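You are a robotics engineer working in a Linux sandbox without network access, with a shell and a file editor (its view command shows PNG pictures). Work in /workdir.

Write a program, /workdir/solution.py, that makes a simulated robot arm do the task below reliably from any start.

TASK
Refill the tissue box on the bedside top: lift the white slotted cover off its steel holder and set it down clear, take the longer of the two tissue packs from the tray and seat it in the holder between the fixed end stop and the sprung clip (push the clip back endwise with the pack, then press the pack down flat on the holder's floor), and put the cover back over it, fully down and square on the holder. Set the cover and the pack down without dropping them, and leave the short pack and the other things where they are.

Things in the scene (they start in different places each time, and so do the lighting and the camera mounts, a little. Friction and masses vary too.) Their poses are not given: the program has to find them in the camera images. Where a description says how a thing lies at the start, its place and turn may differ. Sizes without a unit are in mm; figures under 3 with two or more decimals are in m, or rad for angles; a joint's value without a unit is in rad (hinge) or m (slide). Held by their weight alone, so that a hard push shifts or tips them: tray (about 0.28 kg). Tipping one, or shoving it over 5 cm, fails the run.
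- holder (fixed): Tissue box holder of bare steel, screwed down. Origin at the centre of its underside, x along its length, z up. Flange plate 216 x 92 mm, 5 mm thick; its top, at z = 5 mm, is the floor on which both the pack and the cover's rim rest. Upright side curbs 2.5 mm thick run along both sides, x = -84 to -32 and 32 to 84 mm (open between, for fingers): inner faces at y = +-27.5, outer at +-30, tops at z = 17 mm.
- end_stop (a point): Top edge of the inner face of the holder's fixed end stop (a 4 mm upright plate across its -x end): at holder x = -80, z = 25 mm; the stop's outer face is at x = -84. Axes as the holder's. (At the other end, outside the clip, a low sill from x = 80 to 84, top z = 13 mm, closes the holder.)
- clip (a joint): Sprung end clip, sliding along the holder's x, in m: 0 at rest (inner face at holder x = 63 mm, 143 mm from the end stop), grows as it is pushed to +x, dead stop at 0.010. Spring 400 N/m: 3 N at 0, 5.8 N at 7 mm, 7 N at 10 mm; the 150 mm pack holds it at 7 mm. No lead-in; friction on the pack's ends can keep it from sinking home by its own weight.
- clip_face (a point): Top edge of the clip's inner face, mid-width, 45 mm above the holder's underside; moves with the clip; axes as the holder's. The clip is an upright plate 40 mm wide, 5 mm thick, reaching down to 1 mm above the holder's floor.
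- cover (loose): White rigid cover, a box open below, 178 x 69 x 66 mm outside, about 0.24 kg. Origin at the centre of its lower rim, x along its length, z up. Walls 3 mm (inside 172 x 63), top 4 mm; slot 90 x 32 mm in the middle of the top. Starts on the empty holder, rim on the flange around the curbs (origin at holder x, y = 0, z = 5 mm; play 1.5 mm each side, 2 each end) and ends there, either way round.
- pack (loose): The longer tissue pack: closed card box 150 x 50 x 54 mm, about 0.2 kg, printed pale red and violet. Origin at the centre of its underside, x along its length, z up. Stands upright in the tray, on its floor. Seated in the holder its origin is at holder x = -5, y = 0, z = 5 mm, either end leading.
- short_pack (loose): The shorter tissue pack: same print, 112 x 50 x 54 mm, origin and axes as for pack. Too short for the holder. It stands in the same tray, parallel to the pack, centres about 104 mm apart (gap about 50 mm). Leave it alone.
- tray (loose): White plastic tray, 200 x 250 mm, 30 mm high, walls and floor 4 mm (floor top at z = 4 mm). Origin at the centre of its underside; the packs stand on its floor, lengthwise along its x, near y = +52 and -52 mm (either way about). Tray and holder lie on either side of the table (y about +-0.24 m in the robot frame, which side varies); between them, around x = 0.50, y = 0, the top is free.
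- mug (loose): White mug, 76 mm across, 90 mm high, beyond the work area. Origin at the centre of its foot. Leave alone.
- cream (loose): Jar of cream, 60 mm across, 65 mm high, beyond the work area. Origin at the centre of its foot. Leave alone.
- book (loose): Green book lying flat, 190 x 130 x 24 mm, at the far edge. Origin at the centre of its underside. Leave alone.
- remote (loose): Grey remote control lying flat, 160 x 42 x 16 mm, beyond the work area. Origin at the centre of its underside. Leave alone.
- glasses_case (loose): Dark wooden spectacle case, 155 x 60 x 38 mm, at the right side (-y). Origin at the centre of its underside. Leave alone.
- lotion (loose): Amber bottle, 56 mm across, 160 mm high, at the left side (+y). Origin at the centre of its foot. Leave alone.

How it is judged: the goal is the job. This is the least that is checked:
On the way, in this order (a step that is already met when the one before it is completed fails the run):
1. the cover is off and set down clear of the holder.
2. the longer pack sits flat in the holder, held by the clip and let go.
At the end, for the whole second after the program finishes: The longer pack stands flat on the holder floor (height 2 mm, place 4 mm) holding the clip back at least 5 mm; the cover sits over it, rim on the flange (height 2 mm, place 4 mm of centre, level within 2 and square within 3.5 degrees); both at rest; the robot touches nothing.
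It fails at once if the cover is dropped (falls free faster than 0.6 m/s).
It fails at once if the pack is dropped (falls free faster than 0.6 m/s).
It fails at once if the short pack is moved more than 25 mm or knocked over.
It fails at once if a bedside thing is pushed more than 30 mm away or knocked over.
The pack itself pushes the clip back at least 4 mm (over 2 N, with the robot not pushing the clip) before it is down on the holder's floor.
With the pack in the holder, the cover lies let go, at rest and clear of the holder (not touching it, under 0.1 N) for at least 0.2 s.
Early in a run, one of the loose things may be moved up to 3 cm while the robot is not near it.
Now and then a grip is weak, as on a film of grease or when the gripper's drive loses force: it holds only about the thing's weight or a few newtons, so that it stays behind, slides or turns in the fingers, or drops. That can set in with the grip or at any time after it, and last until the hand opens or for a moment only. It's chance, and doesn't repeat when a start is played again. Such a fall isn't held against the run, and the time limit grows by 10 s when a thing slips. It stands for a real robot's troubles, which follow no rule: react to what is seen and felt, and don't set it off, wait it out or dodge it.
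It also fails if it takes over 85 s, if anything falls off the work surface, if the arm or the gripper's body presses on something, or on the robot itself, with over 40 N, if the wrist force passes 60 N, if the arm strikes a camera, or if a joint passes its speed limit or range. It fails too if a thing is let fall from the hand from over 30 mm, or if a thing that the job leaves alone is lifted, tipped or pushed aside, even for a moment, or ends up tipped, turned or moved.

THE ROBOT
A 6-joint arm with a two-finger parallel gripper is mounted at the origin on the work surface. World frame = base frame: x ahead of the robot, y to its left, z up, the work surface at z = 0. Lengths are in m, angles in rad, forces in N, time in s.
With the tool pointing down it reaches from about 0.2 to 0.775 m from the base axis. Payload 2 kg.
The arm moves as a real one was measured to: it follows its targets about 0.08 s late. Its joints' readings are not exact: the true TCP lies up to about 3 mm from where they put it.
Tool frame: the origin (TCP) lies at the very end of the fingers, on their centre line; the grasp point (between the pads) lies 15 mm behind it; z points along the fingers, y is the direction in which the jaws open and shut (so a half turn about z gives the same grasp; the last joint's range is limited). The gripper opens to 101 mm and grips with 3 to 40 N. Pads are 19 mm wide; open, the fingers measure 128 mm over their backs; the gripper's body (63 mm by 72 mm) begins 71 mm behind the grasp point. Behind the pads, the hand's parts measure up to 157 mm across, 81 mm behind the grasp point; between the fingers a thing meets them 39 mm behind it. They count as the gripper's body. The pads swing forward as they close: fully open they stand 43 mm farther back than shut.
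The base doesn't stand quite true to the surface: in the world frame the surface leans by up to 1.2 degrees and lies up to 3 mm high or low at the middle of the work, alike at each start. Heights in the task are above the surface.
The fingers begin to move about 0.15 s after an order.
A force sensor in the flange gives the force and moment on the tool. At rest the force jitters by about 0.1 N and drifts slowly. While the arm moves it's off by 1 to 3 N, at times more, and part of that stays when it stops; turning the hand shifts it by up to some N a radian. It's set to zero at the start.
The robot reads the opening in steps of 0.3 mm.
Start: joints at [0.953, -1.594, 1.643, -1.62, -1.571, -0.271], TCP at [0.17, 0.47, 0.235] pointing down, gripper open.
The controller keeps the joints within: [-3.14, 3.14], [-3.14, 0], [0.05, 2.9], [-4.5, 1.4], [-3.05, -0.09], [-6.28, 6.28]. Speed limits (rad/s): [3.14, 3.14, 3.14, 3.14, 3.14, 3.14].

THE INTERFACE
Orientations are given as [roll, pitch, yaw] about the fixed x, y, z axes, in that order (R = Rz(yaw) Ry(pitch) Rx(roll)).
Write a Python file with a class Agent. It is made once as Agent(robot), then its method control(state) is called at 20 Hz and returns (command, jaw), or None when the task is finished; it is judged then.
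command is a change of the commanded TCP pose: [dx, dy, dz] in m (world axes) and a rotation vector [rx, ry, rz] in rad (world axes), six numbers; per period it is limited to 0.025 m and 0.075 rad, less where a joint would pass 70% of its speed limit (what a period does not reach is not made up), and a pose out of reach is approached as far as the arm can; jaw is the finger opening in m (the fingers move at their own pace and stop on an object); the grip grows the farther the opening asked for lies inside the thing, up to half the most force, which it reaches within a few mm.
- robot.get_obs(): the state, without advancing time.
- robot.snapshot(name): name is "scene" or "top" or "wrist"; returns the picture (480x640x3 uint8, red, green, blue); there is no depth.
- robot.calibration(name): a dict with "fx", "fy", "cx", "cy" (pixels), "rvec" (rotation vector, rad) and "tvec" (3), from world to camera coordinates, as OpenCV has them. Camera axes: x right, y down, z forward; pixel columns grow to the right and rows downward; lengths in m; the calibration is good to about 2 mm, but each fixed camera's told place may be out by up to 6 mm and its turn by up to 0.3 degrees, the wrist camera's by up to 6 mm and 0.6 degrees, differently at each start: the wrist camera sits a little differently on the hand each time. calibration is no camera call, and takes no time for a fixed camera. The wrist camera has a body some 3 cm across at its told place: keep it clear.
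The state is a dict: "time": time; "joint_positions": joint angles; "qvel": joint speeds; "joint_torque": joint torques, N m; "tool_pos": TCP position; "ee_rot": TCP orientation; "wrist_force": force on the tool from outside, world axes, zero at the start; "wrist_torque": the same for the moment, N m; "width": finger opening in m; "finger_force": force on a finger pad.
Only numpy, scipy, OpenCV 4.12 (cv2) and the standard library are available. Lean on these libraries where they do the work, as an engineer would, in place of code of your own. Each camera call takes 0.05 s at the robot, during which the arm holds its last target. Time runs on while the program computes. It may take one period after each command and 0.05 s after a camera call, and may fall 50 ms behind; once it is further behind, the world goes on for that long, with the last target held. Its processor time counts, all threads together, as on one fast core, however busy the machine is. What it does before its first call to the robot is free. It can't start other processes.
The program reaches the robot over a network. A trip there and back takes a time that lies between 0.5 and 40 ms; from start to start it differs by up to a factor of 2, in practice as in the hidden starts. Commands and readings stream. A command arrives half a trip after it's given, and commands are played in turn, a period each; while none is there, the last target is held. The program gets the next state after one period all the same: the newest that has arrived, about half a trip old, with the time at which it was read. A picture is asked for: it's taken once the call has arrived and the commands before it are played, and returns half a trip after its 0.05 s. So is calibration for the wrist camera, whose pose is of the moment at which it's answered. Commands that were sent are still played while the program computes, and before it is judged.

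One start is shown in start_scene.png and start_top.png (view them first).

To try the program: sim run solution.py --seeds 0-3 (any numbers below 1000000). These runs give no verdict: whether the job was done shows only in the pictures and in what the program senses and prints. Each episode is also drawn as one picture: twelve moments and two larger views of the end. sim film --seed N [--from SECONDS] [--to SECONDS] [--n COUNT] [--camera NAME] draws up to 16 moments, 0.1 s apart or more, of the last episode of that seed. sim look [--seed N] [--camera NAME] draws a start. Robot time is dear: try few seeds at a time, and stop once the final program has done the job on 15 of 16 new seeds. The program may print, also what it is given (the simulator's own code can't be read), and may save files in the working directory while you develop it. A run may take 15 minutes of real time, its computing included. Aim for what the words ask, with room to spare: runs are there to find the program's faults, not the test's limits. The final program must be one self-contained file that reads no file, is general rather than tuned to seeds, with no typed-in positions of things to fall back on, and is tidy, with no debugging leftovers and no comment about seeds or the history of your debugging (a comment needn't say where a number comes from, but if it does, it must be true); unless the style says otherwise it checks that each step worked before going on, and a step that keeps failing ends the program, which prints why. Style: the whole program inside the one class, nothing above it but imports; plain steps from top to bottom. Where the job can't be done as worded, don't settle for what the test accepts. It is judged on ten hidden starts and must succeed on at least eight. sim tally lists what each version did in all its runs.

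View /workdir/start_scene.png

View /workdir/start_top.png

```bash
cd /workdir; ls -la; sim --help; sim run --help; sim look --help; sim film --help; nproc; python3 -V
```

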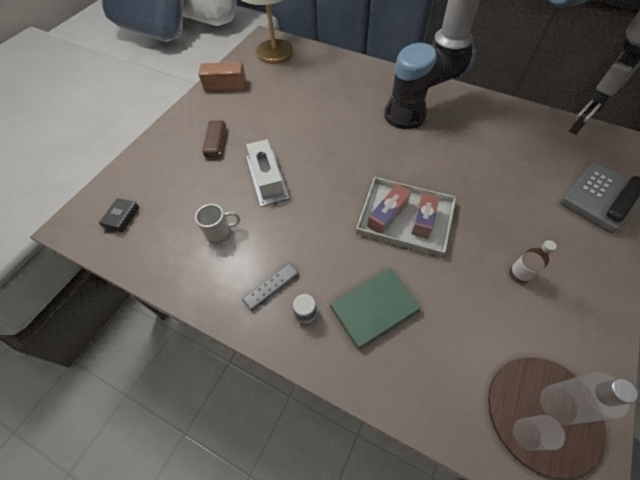

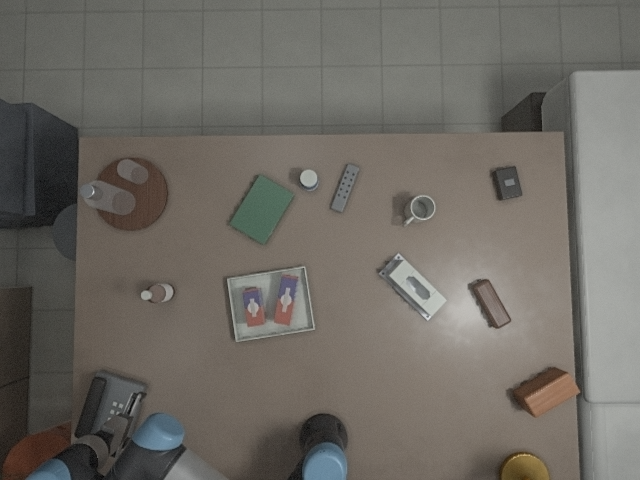

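```text
total 768
drwxr-xr-x  3 agent agent   4096 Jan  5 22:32 .
drwxr-xr-x 23 root  root    4096 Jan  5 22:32 ..
drwxr-xr-x  2 agent agent   4096 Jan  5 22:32 pics
-rw-r--r--  1 agent agent 383450 Jan  1  1970 start_scene.png
-rw-r--r--  1 agent agent 385178 Jan  1  1970 start_top.png
usage: sim [-h] {run,look,film,tally} ...

positional arguments:
  {run,look,film,tally}

options:
  -h, --help            show this help message and exit
usage: sim run [-h] [--seeds SEEDS] [--film] program

positional arguments:
  program

options:
  -h, --help     show this help message and exit
  --seeds SEEDS
  --film
usage: sim look [-h] [--seed SEED] [--camera CAMERA]

options:
  -h, --help       show this help message and exit
  --seed SEED
  --camera CAMERA
usage: sim film [-h] [--seed SEED] [--from START] [--to STOP] [--n N]
                [--camera CAMERA]

options:
  -h, --help       show this help message and exit
  --seed SEED
  --from START
  --to STOP
  --n N
  --camera CAMERA
4
Python 3.13.15
```

```bash
cd /workdir; for s in 0 1 2 3 4 5 6 7; do sim look --seed $s --camera top; done; sim look --seed 0 --camera wrist; sim look --seed 1; ls pics; sim tally
```

```text
picture: /workdir/pics/look_1.png
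picture: /workdir/pics/look_2.png
picture: /workdir/pics/look_3.png
picture: /workdir/pics/look_4.png
picture: /workdir/pics/look_5.png
picture: /workdir/pics/look_6.png
picture: /workdir/pics/look_7.png
picture: /workdir/pics/look_8.png
picture: /workdir/pics/look_9.png
picture: /workdir/pics/look_10.png
look_1.png
look_10.png
look_2.png
look_3.png
look_4.png
look_5.png
look_6.png
look_7.png
look_8.png
look_9.png
no runs yet
```

```bash
cd /workdir; python3 -c "
import cv2,numpy as np
im=[cv2.imread(f'pics/look_{i}.png') for i in range(1,11)]
print([i.shape for i in im])
cv2.imwrite('m.png',np.vstack([np.hstack(im[i:i+3]) for i in (0,3,6)]))
"
```

View /workdir/m.png

```text
[(480, 640, 3), (480, 640, 3), (480, 640, 3), (480, 640, 3), (480, 640, 3), (480, 640, 3), (480, 640, 3), (480, 640, 3), (480, 640, 3), (480, 640, 3)]
```

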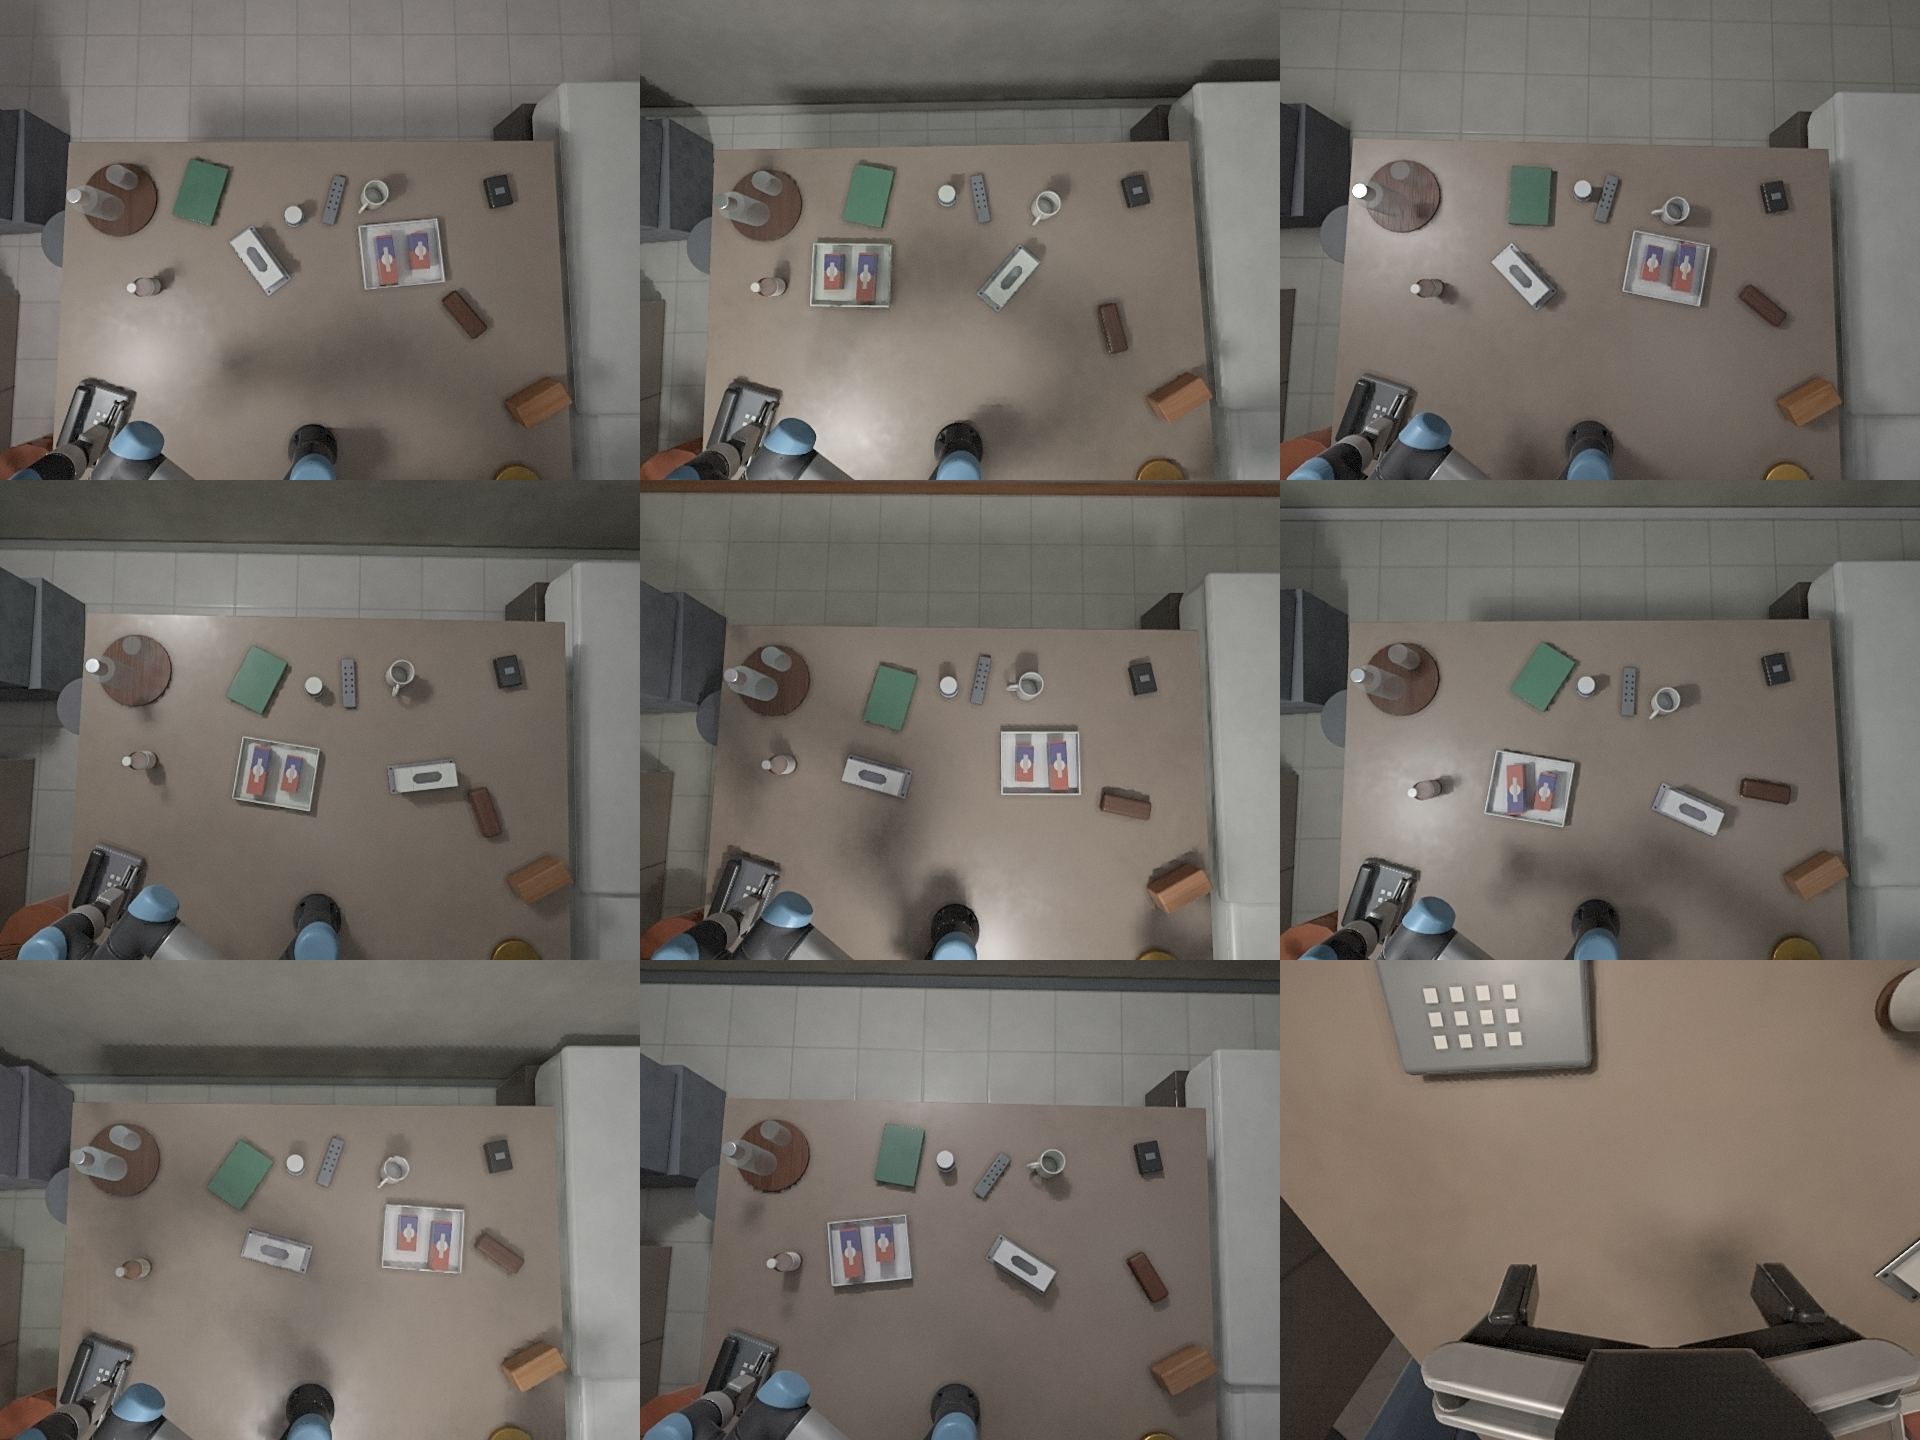

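```bash
cd /workdir; mkdir -p d; cat > p0.py <<'E'
import numpy as np, cv2, pickle, time, os
class Agent:
    def __init__(s, robot):
        s.r=robot
    def control(s, st):
        d={'st':st}
        for n in ('top','scene','wrist'):
            d[n]=(s.r.snapshot(n), s.r.calibration(n))
        k=len([f for f in os.listdir('d') if f.startswith('start')])
        pickle.dump(d,open(f'd/start_{time.time_ns()}.pk','wb'))
        print(st); print({n:d[n][1] for n in ('top','scene','wrist')}); print(s.r.get_obs()['time'])
        return None
E
sim run p0.py --seeds 0-7; ls d; sim tally
```

```text
seed 0: ran (1.47 s)
  peaks (forces smoothed over 0.04 s; joint_speed as a share of its limit): {'wrist_N': 0.03, 'joint_speed': 0.0}
  printed:
    {'time': 0.0, 'joint_positions': array([ 0.952704, -1.5939  ,  1.6434  , -1.6203  , -1.5708  , -0.271308]), 'qvel': array([ 0.000543  , -0.00040757, -0.0005293 , -0.00095141, -0.00079316,
           -0.00010211]), 'joint_torque': array([ 5.75728932e-02, -2.12530827e+01, -2.25190639e+01, -2.45268686e+00,
            4.54878872e-03,  1.71895426e-02]), 'tool_pos': array([0.16993086, 0.47023063, 0.23499387]), 'ee_rot': array([ 3.14158813e+00, -2.55445470e-06,  1.22401200e+00]), 'wrist_force': array([0., 0., 0.]), 'wrist_torque': array([-8.06386705e-05, -1.13461186e-03,  6.86338511e-04]), 'finger_force': 0.0, 'width': 0.10082}
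    {'top': {'fx': 400.99545905801546, 'fy': 400.99545905801546, 'cx': 316.68278927544077, 'cy': 242.2055061603334, 'rvec': array([ 2.17322661, -2.18817819,  0.11070225]), 'tvec': array([-0.00998591,  0.64093622,  1.23669014])}, 'scene': {'fx': 354.2798334402682, 'fy': 354.2798334402682, 'cx': 326.7847864535047, 'cy': 243.22449261377793, 'rvec': array([ 1.40268971,  2.41636968, -0.67181548]), 'tvec': array([ 0.30830193, -0.4372947 ,  1.29892956])}, 'wrist': {'fx': 335.4626481142516, 'fy': 335.4626481142516, 'cx': 315.77659117289437, 'cy': 240.74405907372952, 'rvec': array([-2.66571618,  0.467049  ,  0.10267908]), 'tvec': array([0.02015313, 0.36766958, 0.62481431])}}
    0.1667
seed 1: ran (1.47 s)
  peaks (forces smoothed over 0.04 s; joint_speed as a share of its limit): {'wrist_N': 0.03, 'joint_speed': 0.0}
  printed:
    {'time': 0.0, 'joint_positions': array([ 0.952704, -1.5939  ,  1.6434  , -1.6203  , -1.5708  , -0.271296]), 'qvel': array([-0.00051197,  0.00033611, -0.00030429, -0.00037997,  0.0021425 ,
            0.00122902]), 'joint_torque': array([  0.06689643, -21.30946208, -22.49778434,  -2.44630184,
             0.05205945,   0.04002965]), 'tool_pos': array([0.16993086, 0.47023063, 0.23499387]), 'ee_rot': array([ 3.14158813e+00, -2.55450898e-06,  1.22400000e+00]), 'wrist_force': array([0., 0., 0.]), 'wrist_torque': array([0.0131508 , 0.00876669, 0.00495536]), 'finger_force': 0.0, 'width': 0.10082}
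    {'top': {'fx': 400.99545905801546, 'fy': 400.99545905801546, 'cx': 316.68278927544077, 'cy': 242.2055061603334, 'rvec': array([ 2.15243125, -2.19548061,  0.1155387 ]), 'tvec': array([0.01323413, 0.63627657, 1.25366372])}, 'scene': {'fx': 354.2798334402682, 'fy': 354.2798334402682, 'cx': 326.7847864535047, 'cy': 243.22449261377793, 'rvec': array([ 1.46716963,  2.36259333, -0.66382329]), 'tvec': array([ 0.2683942, -0.4595688,  1.2725689])}, 'wrist': {'fx': 335.4626481142516, 'fy': 335.4626481142516, 'cx': 315.77659117289437, 'cy': 240.74405907372952, 'rvec': array([-2.66571618,  0.467049  ,  0.10267908]), 'tvec': array([0.02015085, 0.36766987, 0.62481224])}}
    0.1667
seed 2: ran (1.47 s)
  peaks (forces smoothed over 0.04 s; joint_speed as a share of its limit): {'wrist_N': 0.03, 'joint_speed': 0.0}
  printed:
    {'time': 0.0, 'joint_positions': array([ 0.952704, -1.5939  ,  1.6434  , -1.6203  , -1.5708  , -0.271296]), 'qvel': array([-0.00070222, -0.00061638,  0.00196859,  0.00023395,  0.00140329,
           -0.00122388]), 'joint_torque': array([ 5.77273473e-02, -2.13473609e+01, -2.25207441e+01, -2.45354397e+00,
            8.45005112e-03, -3.09787973e-02]), 'tool_pos': array([0.16993086, 0.47023063, 0.23499387]), 'ee_rot': array([ 3.14158813e+00, -2.55450898e-06,  1.22400000e+00]), 'wrist_force': array([0., 0., 0.]), 'wrist_torque': array([-0.00020188,  0.00191052,  0.00144071]), 'finger_force': 0.0, 'width': 0.10082}
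    {'top': {'fx': 400.99545905801546, 'fy': 400.99545905801546, 'cx': 316.68278927544077, 'cy': 242.2055061603334, 'rvec': array([ 2.20581994, -2.1705051 ,  0.13972243]), 'tvec': array([-0.02349658,  0.64319273,  1.26033614])}, 'scene': {'fx': 354.2798334402682, 'fy': 354.2798334402682, 'cx': 326.7847864535047, 'cy': 243.22449261377793, 'rvec': array([ 1.40865756,  2.41290602, -0.70476142]), 'tvec': array([ 0.3288426 , -0.44457499,  1.29882115])}, 'wrist': {'fx': 335.4626481142516, 'fy': 335.4626481142516, 'cx': 315.77659117289437, 'cy': 240.74405907372952, 'rvec': array([-2.66571618,  0.467049  ,  0.10267908]), 'tvec': array([0.02015124, 0.36767457, 0.62480951])}}
    0.175
seed 3: ran (1.47 s)
  peaks (forces smoothed over 0.04 s; joint_speed as a share of its limit): {'wrist_N': 0.03, 'joint_speed': 0.0}
  printed:
    {'time': 0.0, 'joint_positions': array([ 0.952704, -1.5939  ,  1.6434  , -1.6203  , -1.5708  , -0.271296]), 'qvel': array([-0.00095345,  0.00082942,  0.00116541,  0.00053764,  0.00017752,
           -0.00086562]), 'joint_torque': array([ 2.17422972e-02, -2.14110347e+01, -2.25304302e+01, -2.40530826e+00,
            2.87387426e-02, -6.17400099e-03]), 'tool_pos': array([0.16993086, 0.47023063, 0.23499387]), 'ee_rot': array([ 3.14158813e+00, -2.55450898e-06,  1.22400000e+00]), 'wrist_force': array([0., 0., 0.]), 'wrist_torque': array([-0.01035289,  0.00162155,  0.00789227]), 'finger_force': 0.0, 'width': 0.10082}
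    {'top': {'fx': 400.99545905801546, 'fy': 400.99545905801546, 'cx': 316.68278927544077, 'cy': 242.2055061603334, 'rvec': array([ 2.21348119, -2.16216973,  0.07400549]), 'tvec': array([-0.00339539,  0.62060334,  1.2780694 ])}, 'scene': {'fx': 354.2798334402682, 'fy': 354.2798334402682, 'cx': 326.7847864535047, 'cy': 243.22449261377793, 'rvec': array([ 1.42701717,  2.40101981, -0.68690328]), 'tvec': array([ 0.3184344 , -0.4505456 ,  1.29669479])}, 'wrist': {'fx': 335.4626481142516, 'fy': 335.4626481142516, 'cx': 315.77659117289437, 'cy': 240.74405907372952, 'rvec': array([-2.66571618,  0.467049  ,  0.10267908]), 'tvec': array([0.02015278, 0.36767051, 0.62481343])}}
    0.1667
seed 4: ran (1.47 s)
  peaks (forces smoothed over 0.04 s; joint_speed as a share of its limit): {'wrist_N': 0.03, 'joint_speed': 0.0}
  printed:
    {'time': 0.0, 'joint_positions': array([ 0.952704, -1.5939  ,  1.6434  , -1.6203  , -1.5708  , -0.271296]), 'qvel': array([-0.00038661,  0.00042844,  0.00056452, -0.00099745, -0.00022523,
            0.00026078]), 'joint_torque': array([  0.05022925, -21.38072008, -22.53062278,  -2.43649395,
            -0.03000056,  -0.02353594]), 'tool_pos': array([0.16993086, 0.47023063, 0.23499387]), 'ee_rot': array([ 3.14158813e+00, -2.55450898e-06,  1.22400000e+00]), 'wrist_force': array([0., 0., 0.]), 'wrist_torque': array([ 0.00183652, -0.00343491,  0.01607368]), 'finger_force': 0.0, 'width': 0.10082}
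    {'top': {'fx': 400.99545905801546, 'fy': 400.99545905801546, 'cx': 316.68278927544077, 'cy': 242.2055061603334, 'rvec': array([ 2.17958826, -2.15398201,  0.10522354]), 'tvec': array([-0.00247984,  0.64153981,  1.25510322])}, 'scene': {'fx': 354.2798334402682, 'fy': 354.2798334402682, 'cx': 326.7847864535047, 'cy': 243.22449261377793, 'rvec': array([ 1.44326278,  2.36352351, -0.70496326]), 'tvec': array([ 0.26804505, -0.43406879,  1.31607732])}, 'wrist': {'fx': 335.4626481142516, 'fy': 335.4626481142516, 'cx': 315.77659117289437, 'cy': 240.74405907372952, 'rvec': array([-2.66571618,  0.467049  ,  0.10267908]), 'tvec': array([0.02014965, 0.36766871, 0.62481198])}}
    0.1667
seed 5: ran (1.47 s)
  peaks (forces smoothed over 0.04 s; joint_speed as a share of its limit): {'wrist_N': 0.03, 'joint_speed': 0.0}
  printed:
    {'time': 0.0, 'joint_positions': array([ 0.952704, -1.5939  ,  1.6434  , -1.6203  , -1.5708  , -0.271308]), 'qvel': array([ 0.00019467,  0.00167724,  0.00025469, -0.00167811,  0.00094908,
           -0.0001261 ]), 'joint_torque': array([ 5.44820311e-02, -2.14595202e+01, -2.25736868e+01, -2.41667736e+00,
           -4.15400907e-02,  2.00083389e-02]), 'tool_pos': array([0.16993086, 0.47023063, 0.23499387]), 'ee_rot': array([ 3.14158813e+00, -2.55445470e-06,  1.22401200e+00]), 'wrist_force': array([0., 0., 0.]), 'wrist_torque': array([-0.01546917, -0.00544068, -0.00131974]), 'finger_force': 0.0, 'width': 0.10082}
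    {'top': {'fx': 400.99545905801546, 'fy': 400.99545905801546, 'cx': 316.68278927544077, 'cy': 242.2055061603334, 'rvec': array([ 2.1732069 , -2.20633962,  0.12235075]), 'tvec': array([-0.00149681,  0.62889601,  1.25229192])}, 'scene': {'fx': 354.2798334402682, 'fy': 354.2798334402682, 'cx': 326.7847864535047, 'cy': 243.22449261377793, 'rvec': array([ 1.37896175,  2.43035658, -0.67215147]), 'tvec': array([ 0.33722083, -0.43803886,  1.28477197])}, 'wrist': {'fx': 335.4626481142516, 'fy': 335.4626481142516, 'cx': 315.77659117289437, 'cy': 240.74405907372952, 'rvec': array([-2.66571618,  0.467049  ,  0.10267908]), 'tvec': array([0.02015283, 0.36767437, 0.62481097])}}
    0.1667
seed 6: ran (1.47 s)
  peaks (forces smoothed over 0.04 s; joint_speed as a share of its limit): {'wrist_N': 0.03, 'joint_speed': 0.0}
  printed:
    {'time': 0.0, 'joint_positions': array([ 0.952704, -1.5939  ,  1.6434  , -1.6203  , -1.5708  , -0.271296]), 'qvel': array([-1.04459718e-03,  1.38248999e-03,  1.11084429e-03, -1.11790498e-03,
           -9.84880551e-06,  3.74592425e-04]), 'joint_torque': array([ 3.68597942e-02, -2.13852580e+01, -2.25235888e+01, -2.39620259e+00,
            4.95974703e-02,  1.92171386e-02]), 'tool_pos': array([0.16993086, 0.47023063, 0.23499387]), 'ee_rot': array([ 3.14158813e+00, -2.55450898e-06,  1.22400000e+00]), 'wrist_force': array([0., 0., 0.]), 'wrist_torque': array([ 0.00191333, -0.01035221,  0.00713823]), 'finger_force': 0.0, 'width': 0.10082}
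    {'top': {'fx': 400.99545905801546, 'fy': 400.99545905801546, 'cx': 316.68278927544077, 'cy': 242.2055061603334, 'rvec': array([ 2.20309583, -2.17427491,  0.09490865]), 'tvec': array([-0.02580597,  0.64268368,  1.25915327])}, 'scene': {'fx': 354.2798334402682, 'fy': 354.2798334402682, 'cx': 326.7847864535047, 'cy': 243.22449261377793, 'rvec': array([ 1.44577756,  2.39295376, -0.66469881]), 'tvec': array([ 0.28526159, -0.45508202,  1.29326958])}, 'wrist': {'fx': 335.4626481142516, 'fy': 335.4626481142516, 'cx': 315.77659117289437, 'cy': 240.74405907372952, 'rvec': array([-2.66571618,  0.467049  ,  0.10267908]), 'tvec': array([0.02015135, 0.36766964, 0.6248128 ])}}
    0.1667
seed 7: ran (1.47 s)
  peaks (forces smoothed over 0.04 s; joint_speed as a share of its limit): {'wrist_N': 0.03, 'joint_speed': 0.0}
  printed:
    {'time': 0.0, 'joint_positions': array([ 0.952704, -1.5939  ,  1.6434  , -1.6203  , -1.5708  , -0.271308]), 'qvel': array([-0.00082822,  0.00012481,  0.00107906, -0.00017909,  0.00174389,
           -0.00098396]), 'joint_torque': array([  0.04911284, -21.33678333, -22.55843726,  -2.35519969,
            -0.02449413,  -0.05980043]), 'tool_pos': array([0.16993086, 0.47023063, 0.23499387]), 'ee_rot': array([ 3.14158813e+00, -2.55445470e-06,  1.22401200e+00]), 'wrist_force': array([0., 0., 0.]), 'wrist_torque': array([ 0.0121993 , -0.00425216, -0.01126366]), 'finger_force': 0.0, 'width': 0.10082}
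    {'top': {'fx': 400.99545905801546, 'fy': 400.99545905801546, 'cx': 316.68278927544077, 'cy': 242.2055061603334, 'rvec': array([ 2.19878696, -2.13453461,  0.10543968]), 'tvec': array([-0.0094237 ,  0.63529196,  1.23621985])}, 'scene': {'fx': 354.2798334402682, 'fy': 354.2798334402682, 'cx': 326.7847864535047, 'cy': 243.22449261377793, 'rvec': array([ 1.43548129,  2.40087628, -0.69152406]), 'tvec': array([ 0.31586759, -0.44521539,  1.25990791])}, 'wrist': {'fx': 335.4626481142516, 'fy': 335.4626481142516, 'cx': 315.77659117289437, 'cy': 240.74405907372952, 'rvec': array([-2.66571618,  0.467049  ,  0.10267908]), 'tvec': array([0.02014795, 0.36766748, 0.62481134])}}
    0.1667
8 run
start_1799188626147426959.pk
start_1799188626161958620.pk
start_1799188626179428992.pk
start_1799188626202699059.pk
start_1799188628649600929.pk
start_1799188628660432367.pk
start_1799188628702016396.pk
start_1799188628812028075.pk
version 1, p0.py: 8 runs, on seeds 0-7; peak wrist force 0 N, highest fall 0 mm, largest shift of a thing to be left alone 0 mm
The program as it stands hasn't run.
```

```bash
cd /workdir; cat > a0.py <<'E'
import pickle,glob,numpy as np,cv2
from scipy.spatial.transform import Rotation as Ro
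np.set_printoptions(precision=4,suppress=True)
ims=[]
for f in sorted(glob.glob('d/start*')):
    d=pickle.load(open(f,'rb'))
    st=d['st'];Rt=Ro.from_euler('xyz',st['ee_rot']).as_matrix()
    for n in('top','scene','wrist'):
        c=d[n][1];R=Ro.from_rotvec(c['rvec']).as_matrix();C=-R.T@c['tvec']
        print(n,C,end=' ')
    print()
    ims.append(d['wrist'][0][280:400,160:580,::-1])
print(Rt.T@(C-st['tool_pos']));print(Rt.T@R.T)
cv2.imwrite('m.png',cv2.resize(np.vstack([np.hstack(ims[i:i+2]) for i in (0,2,4,6)]),None,fx=2,fy=2,interpolation=cv2.INTER_CUBIC))
E
python3 a0.py
```

View /workdir/m.png

```text
top [0.534  0.0114 1.3166] scene [1.0774 0.2423 0.8754] wrist [0.184  0.5701 0.4088] 
top [0.5271 0.0004 1.2894] scene [1.0589 0.2517 0.8882] wrist [0.184  0.5701 0.4088] 
top [0.521  0.0282 1.3155] scene [1.0782 0.2578 0.8739] wrist [0.184  0.5701 0.4088] 
top [0.5095 0.0112 1.3103] scene [1.0617 0.23   0.85  ] wrist [0.184  0.5701 0.4088] 
top [0.5195 0.0229 1.3013] scene [1.0652 0.2394 0.8742] wrist [0.184  0.5701 0.4088] 
top [0.5064 0.0016 1.2944] scene [1.0532 0.2342 0.8493] wrist [0.184  0.5701 0.4088] 
top [ 0.5106 -0.0019  1.3138] scene [1.075  0.2674 0.8748] wrist [0.184  0.5701 0.4088] 
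top [ 0.5467 -0.003   1.304 ] scene [1.0605 0.2459 0.8808] wrist [0.184  0.5701 0.4088] 
[ 0.0987 -0.0207 -0.1738]
[[ 0.0002 -0.9048 -0.4258]
 [ 1.     -0.0004  0.0012]
 [-0.0012 -0.4258  0.9048]]
```

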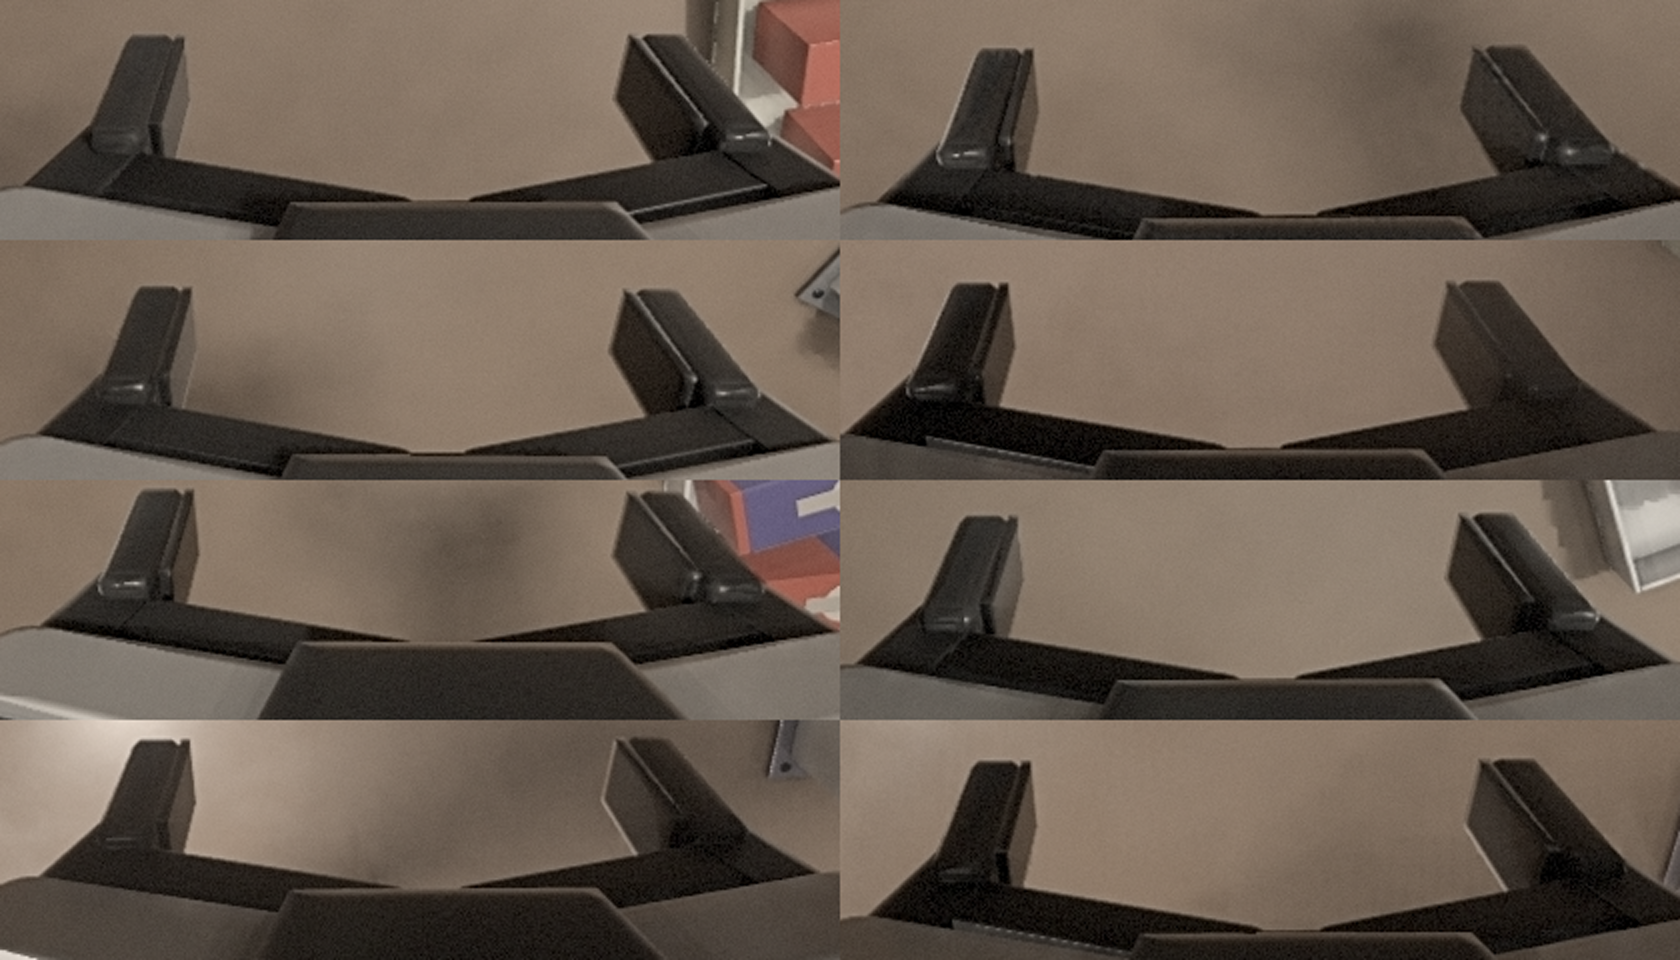

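```bash
cd /workdir; cat > a1.py <<'E'
import pickle,glob,numpy as np,cv2
from scipy.spatial.transform import Rotation as Ro
ims=[]
for f in sorted(glob.glob('d/start*')):
    d=pickle.load(open(f,'rb'))
    im,c=d['top'];R=Ro.from_rotvec(c['rvec']).as_matrix()
    X,Y=np.meshgrid(np.arange(.8,.25,-.002),np.arange(.5,-.5,-.002),indexing='ij')
    P=np.stack([X,Y,X*0+.07],-1)@R.T+c['tvec']
    w=cv2.remap(im,(P[...,0]/P[...,2]*c['fx']+c['cx']).astype('f4'),(P[...,1]/P[...,2]*c['fy']+c['cy']).astype('f4'),cv2.INTER_LINEAR)
    L=np.log(w.astype('f4')+8)
    a=np.clip(128+(L[...,0]-L[...,1])*400,0,255).astype('u1');b=np.clip(128+(L[...,0]-L[...,2])*300,0,255).astype('u1')
    ims.append(np.hstack([w[...,::-1],cv2.cvtColor(b,cv2.COLOR_GRAY2BGR)]))
cv2.imwrite('m.png',np.vstack([np.hstack(ims[i:i+2]) for i in (0,2,4,6)]))
E
python3 a1.py
```

View /workdir/m.png

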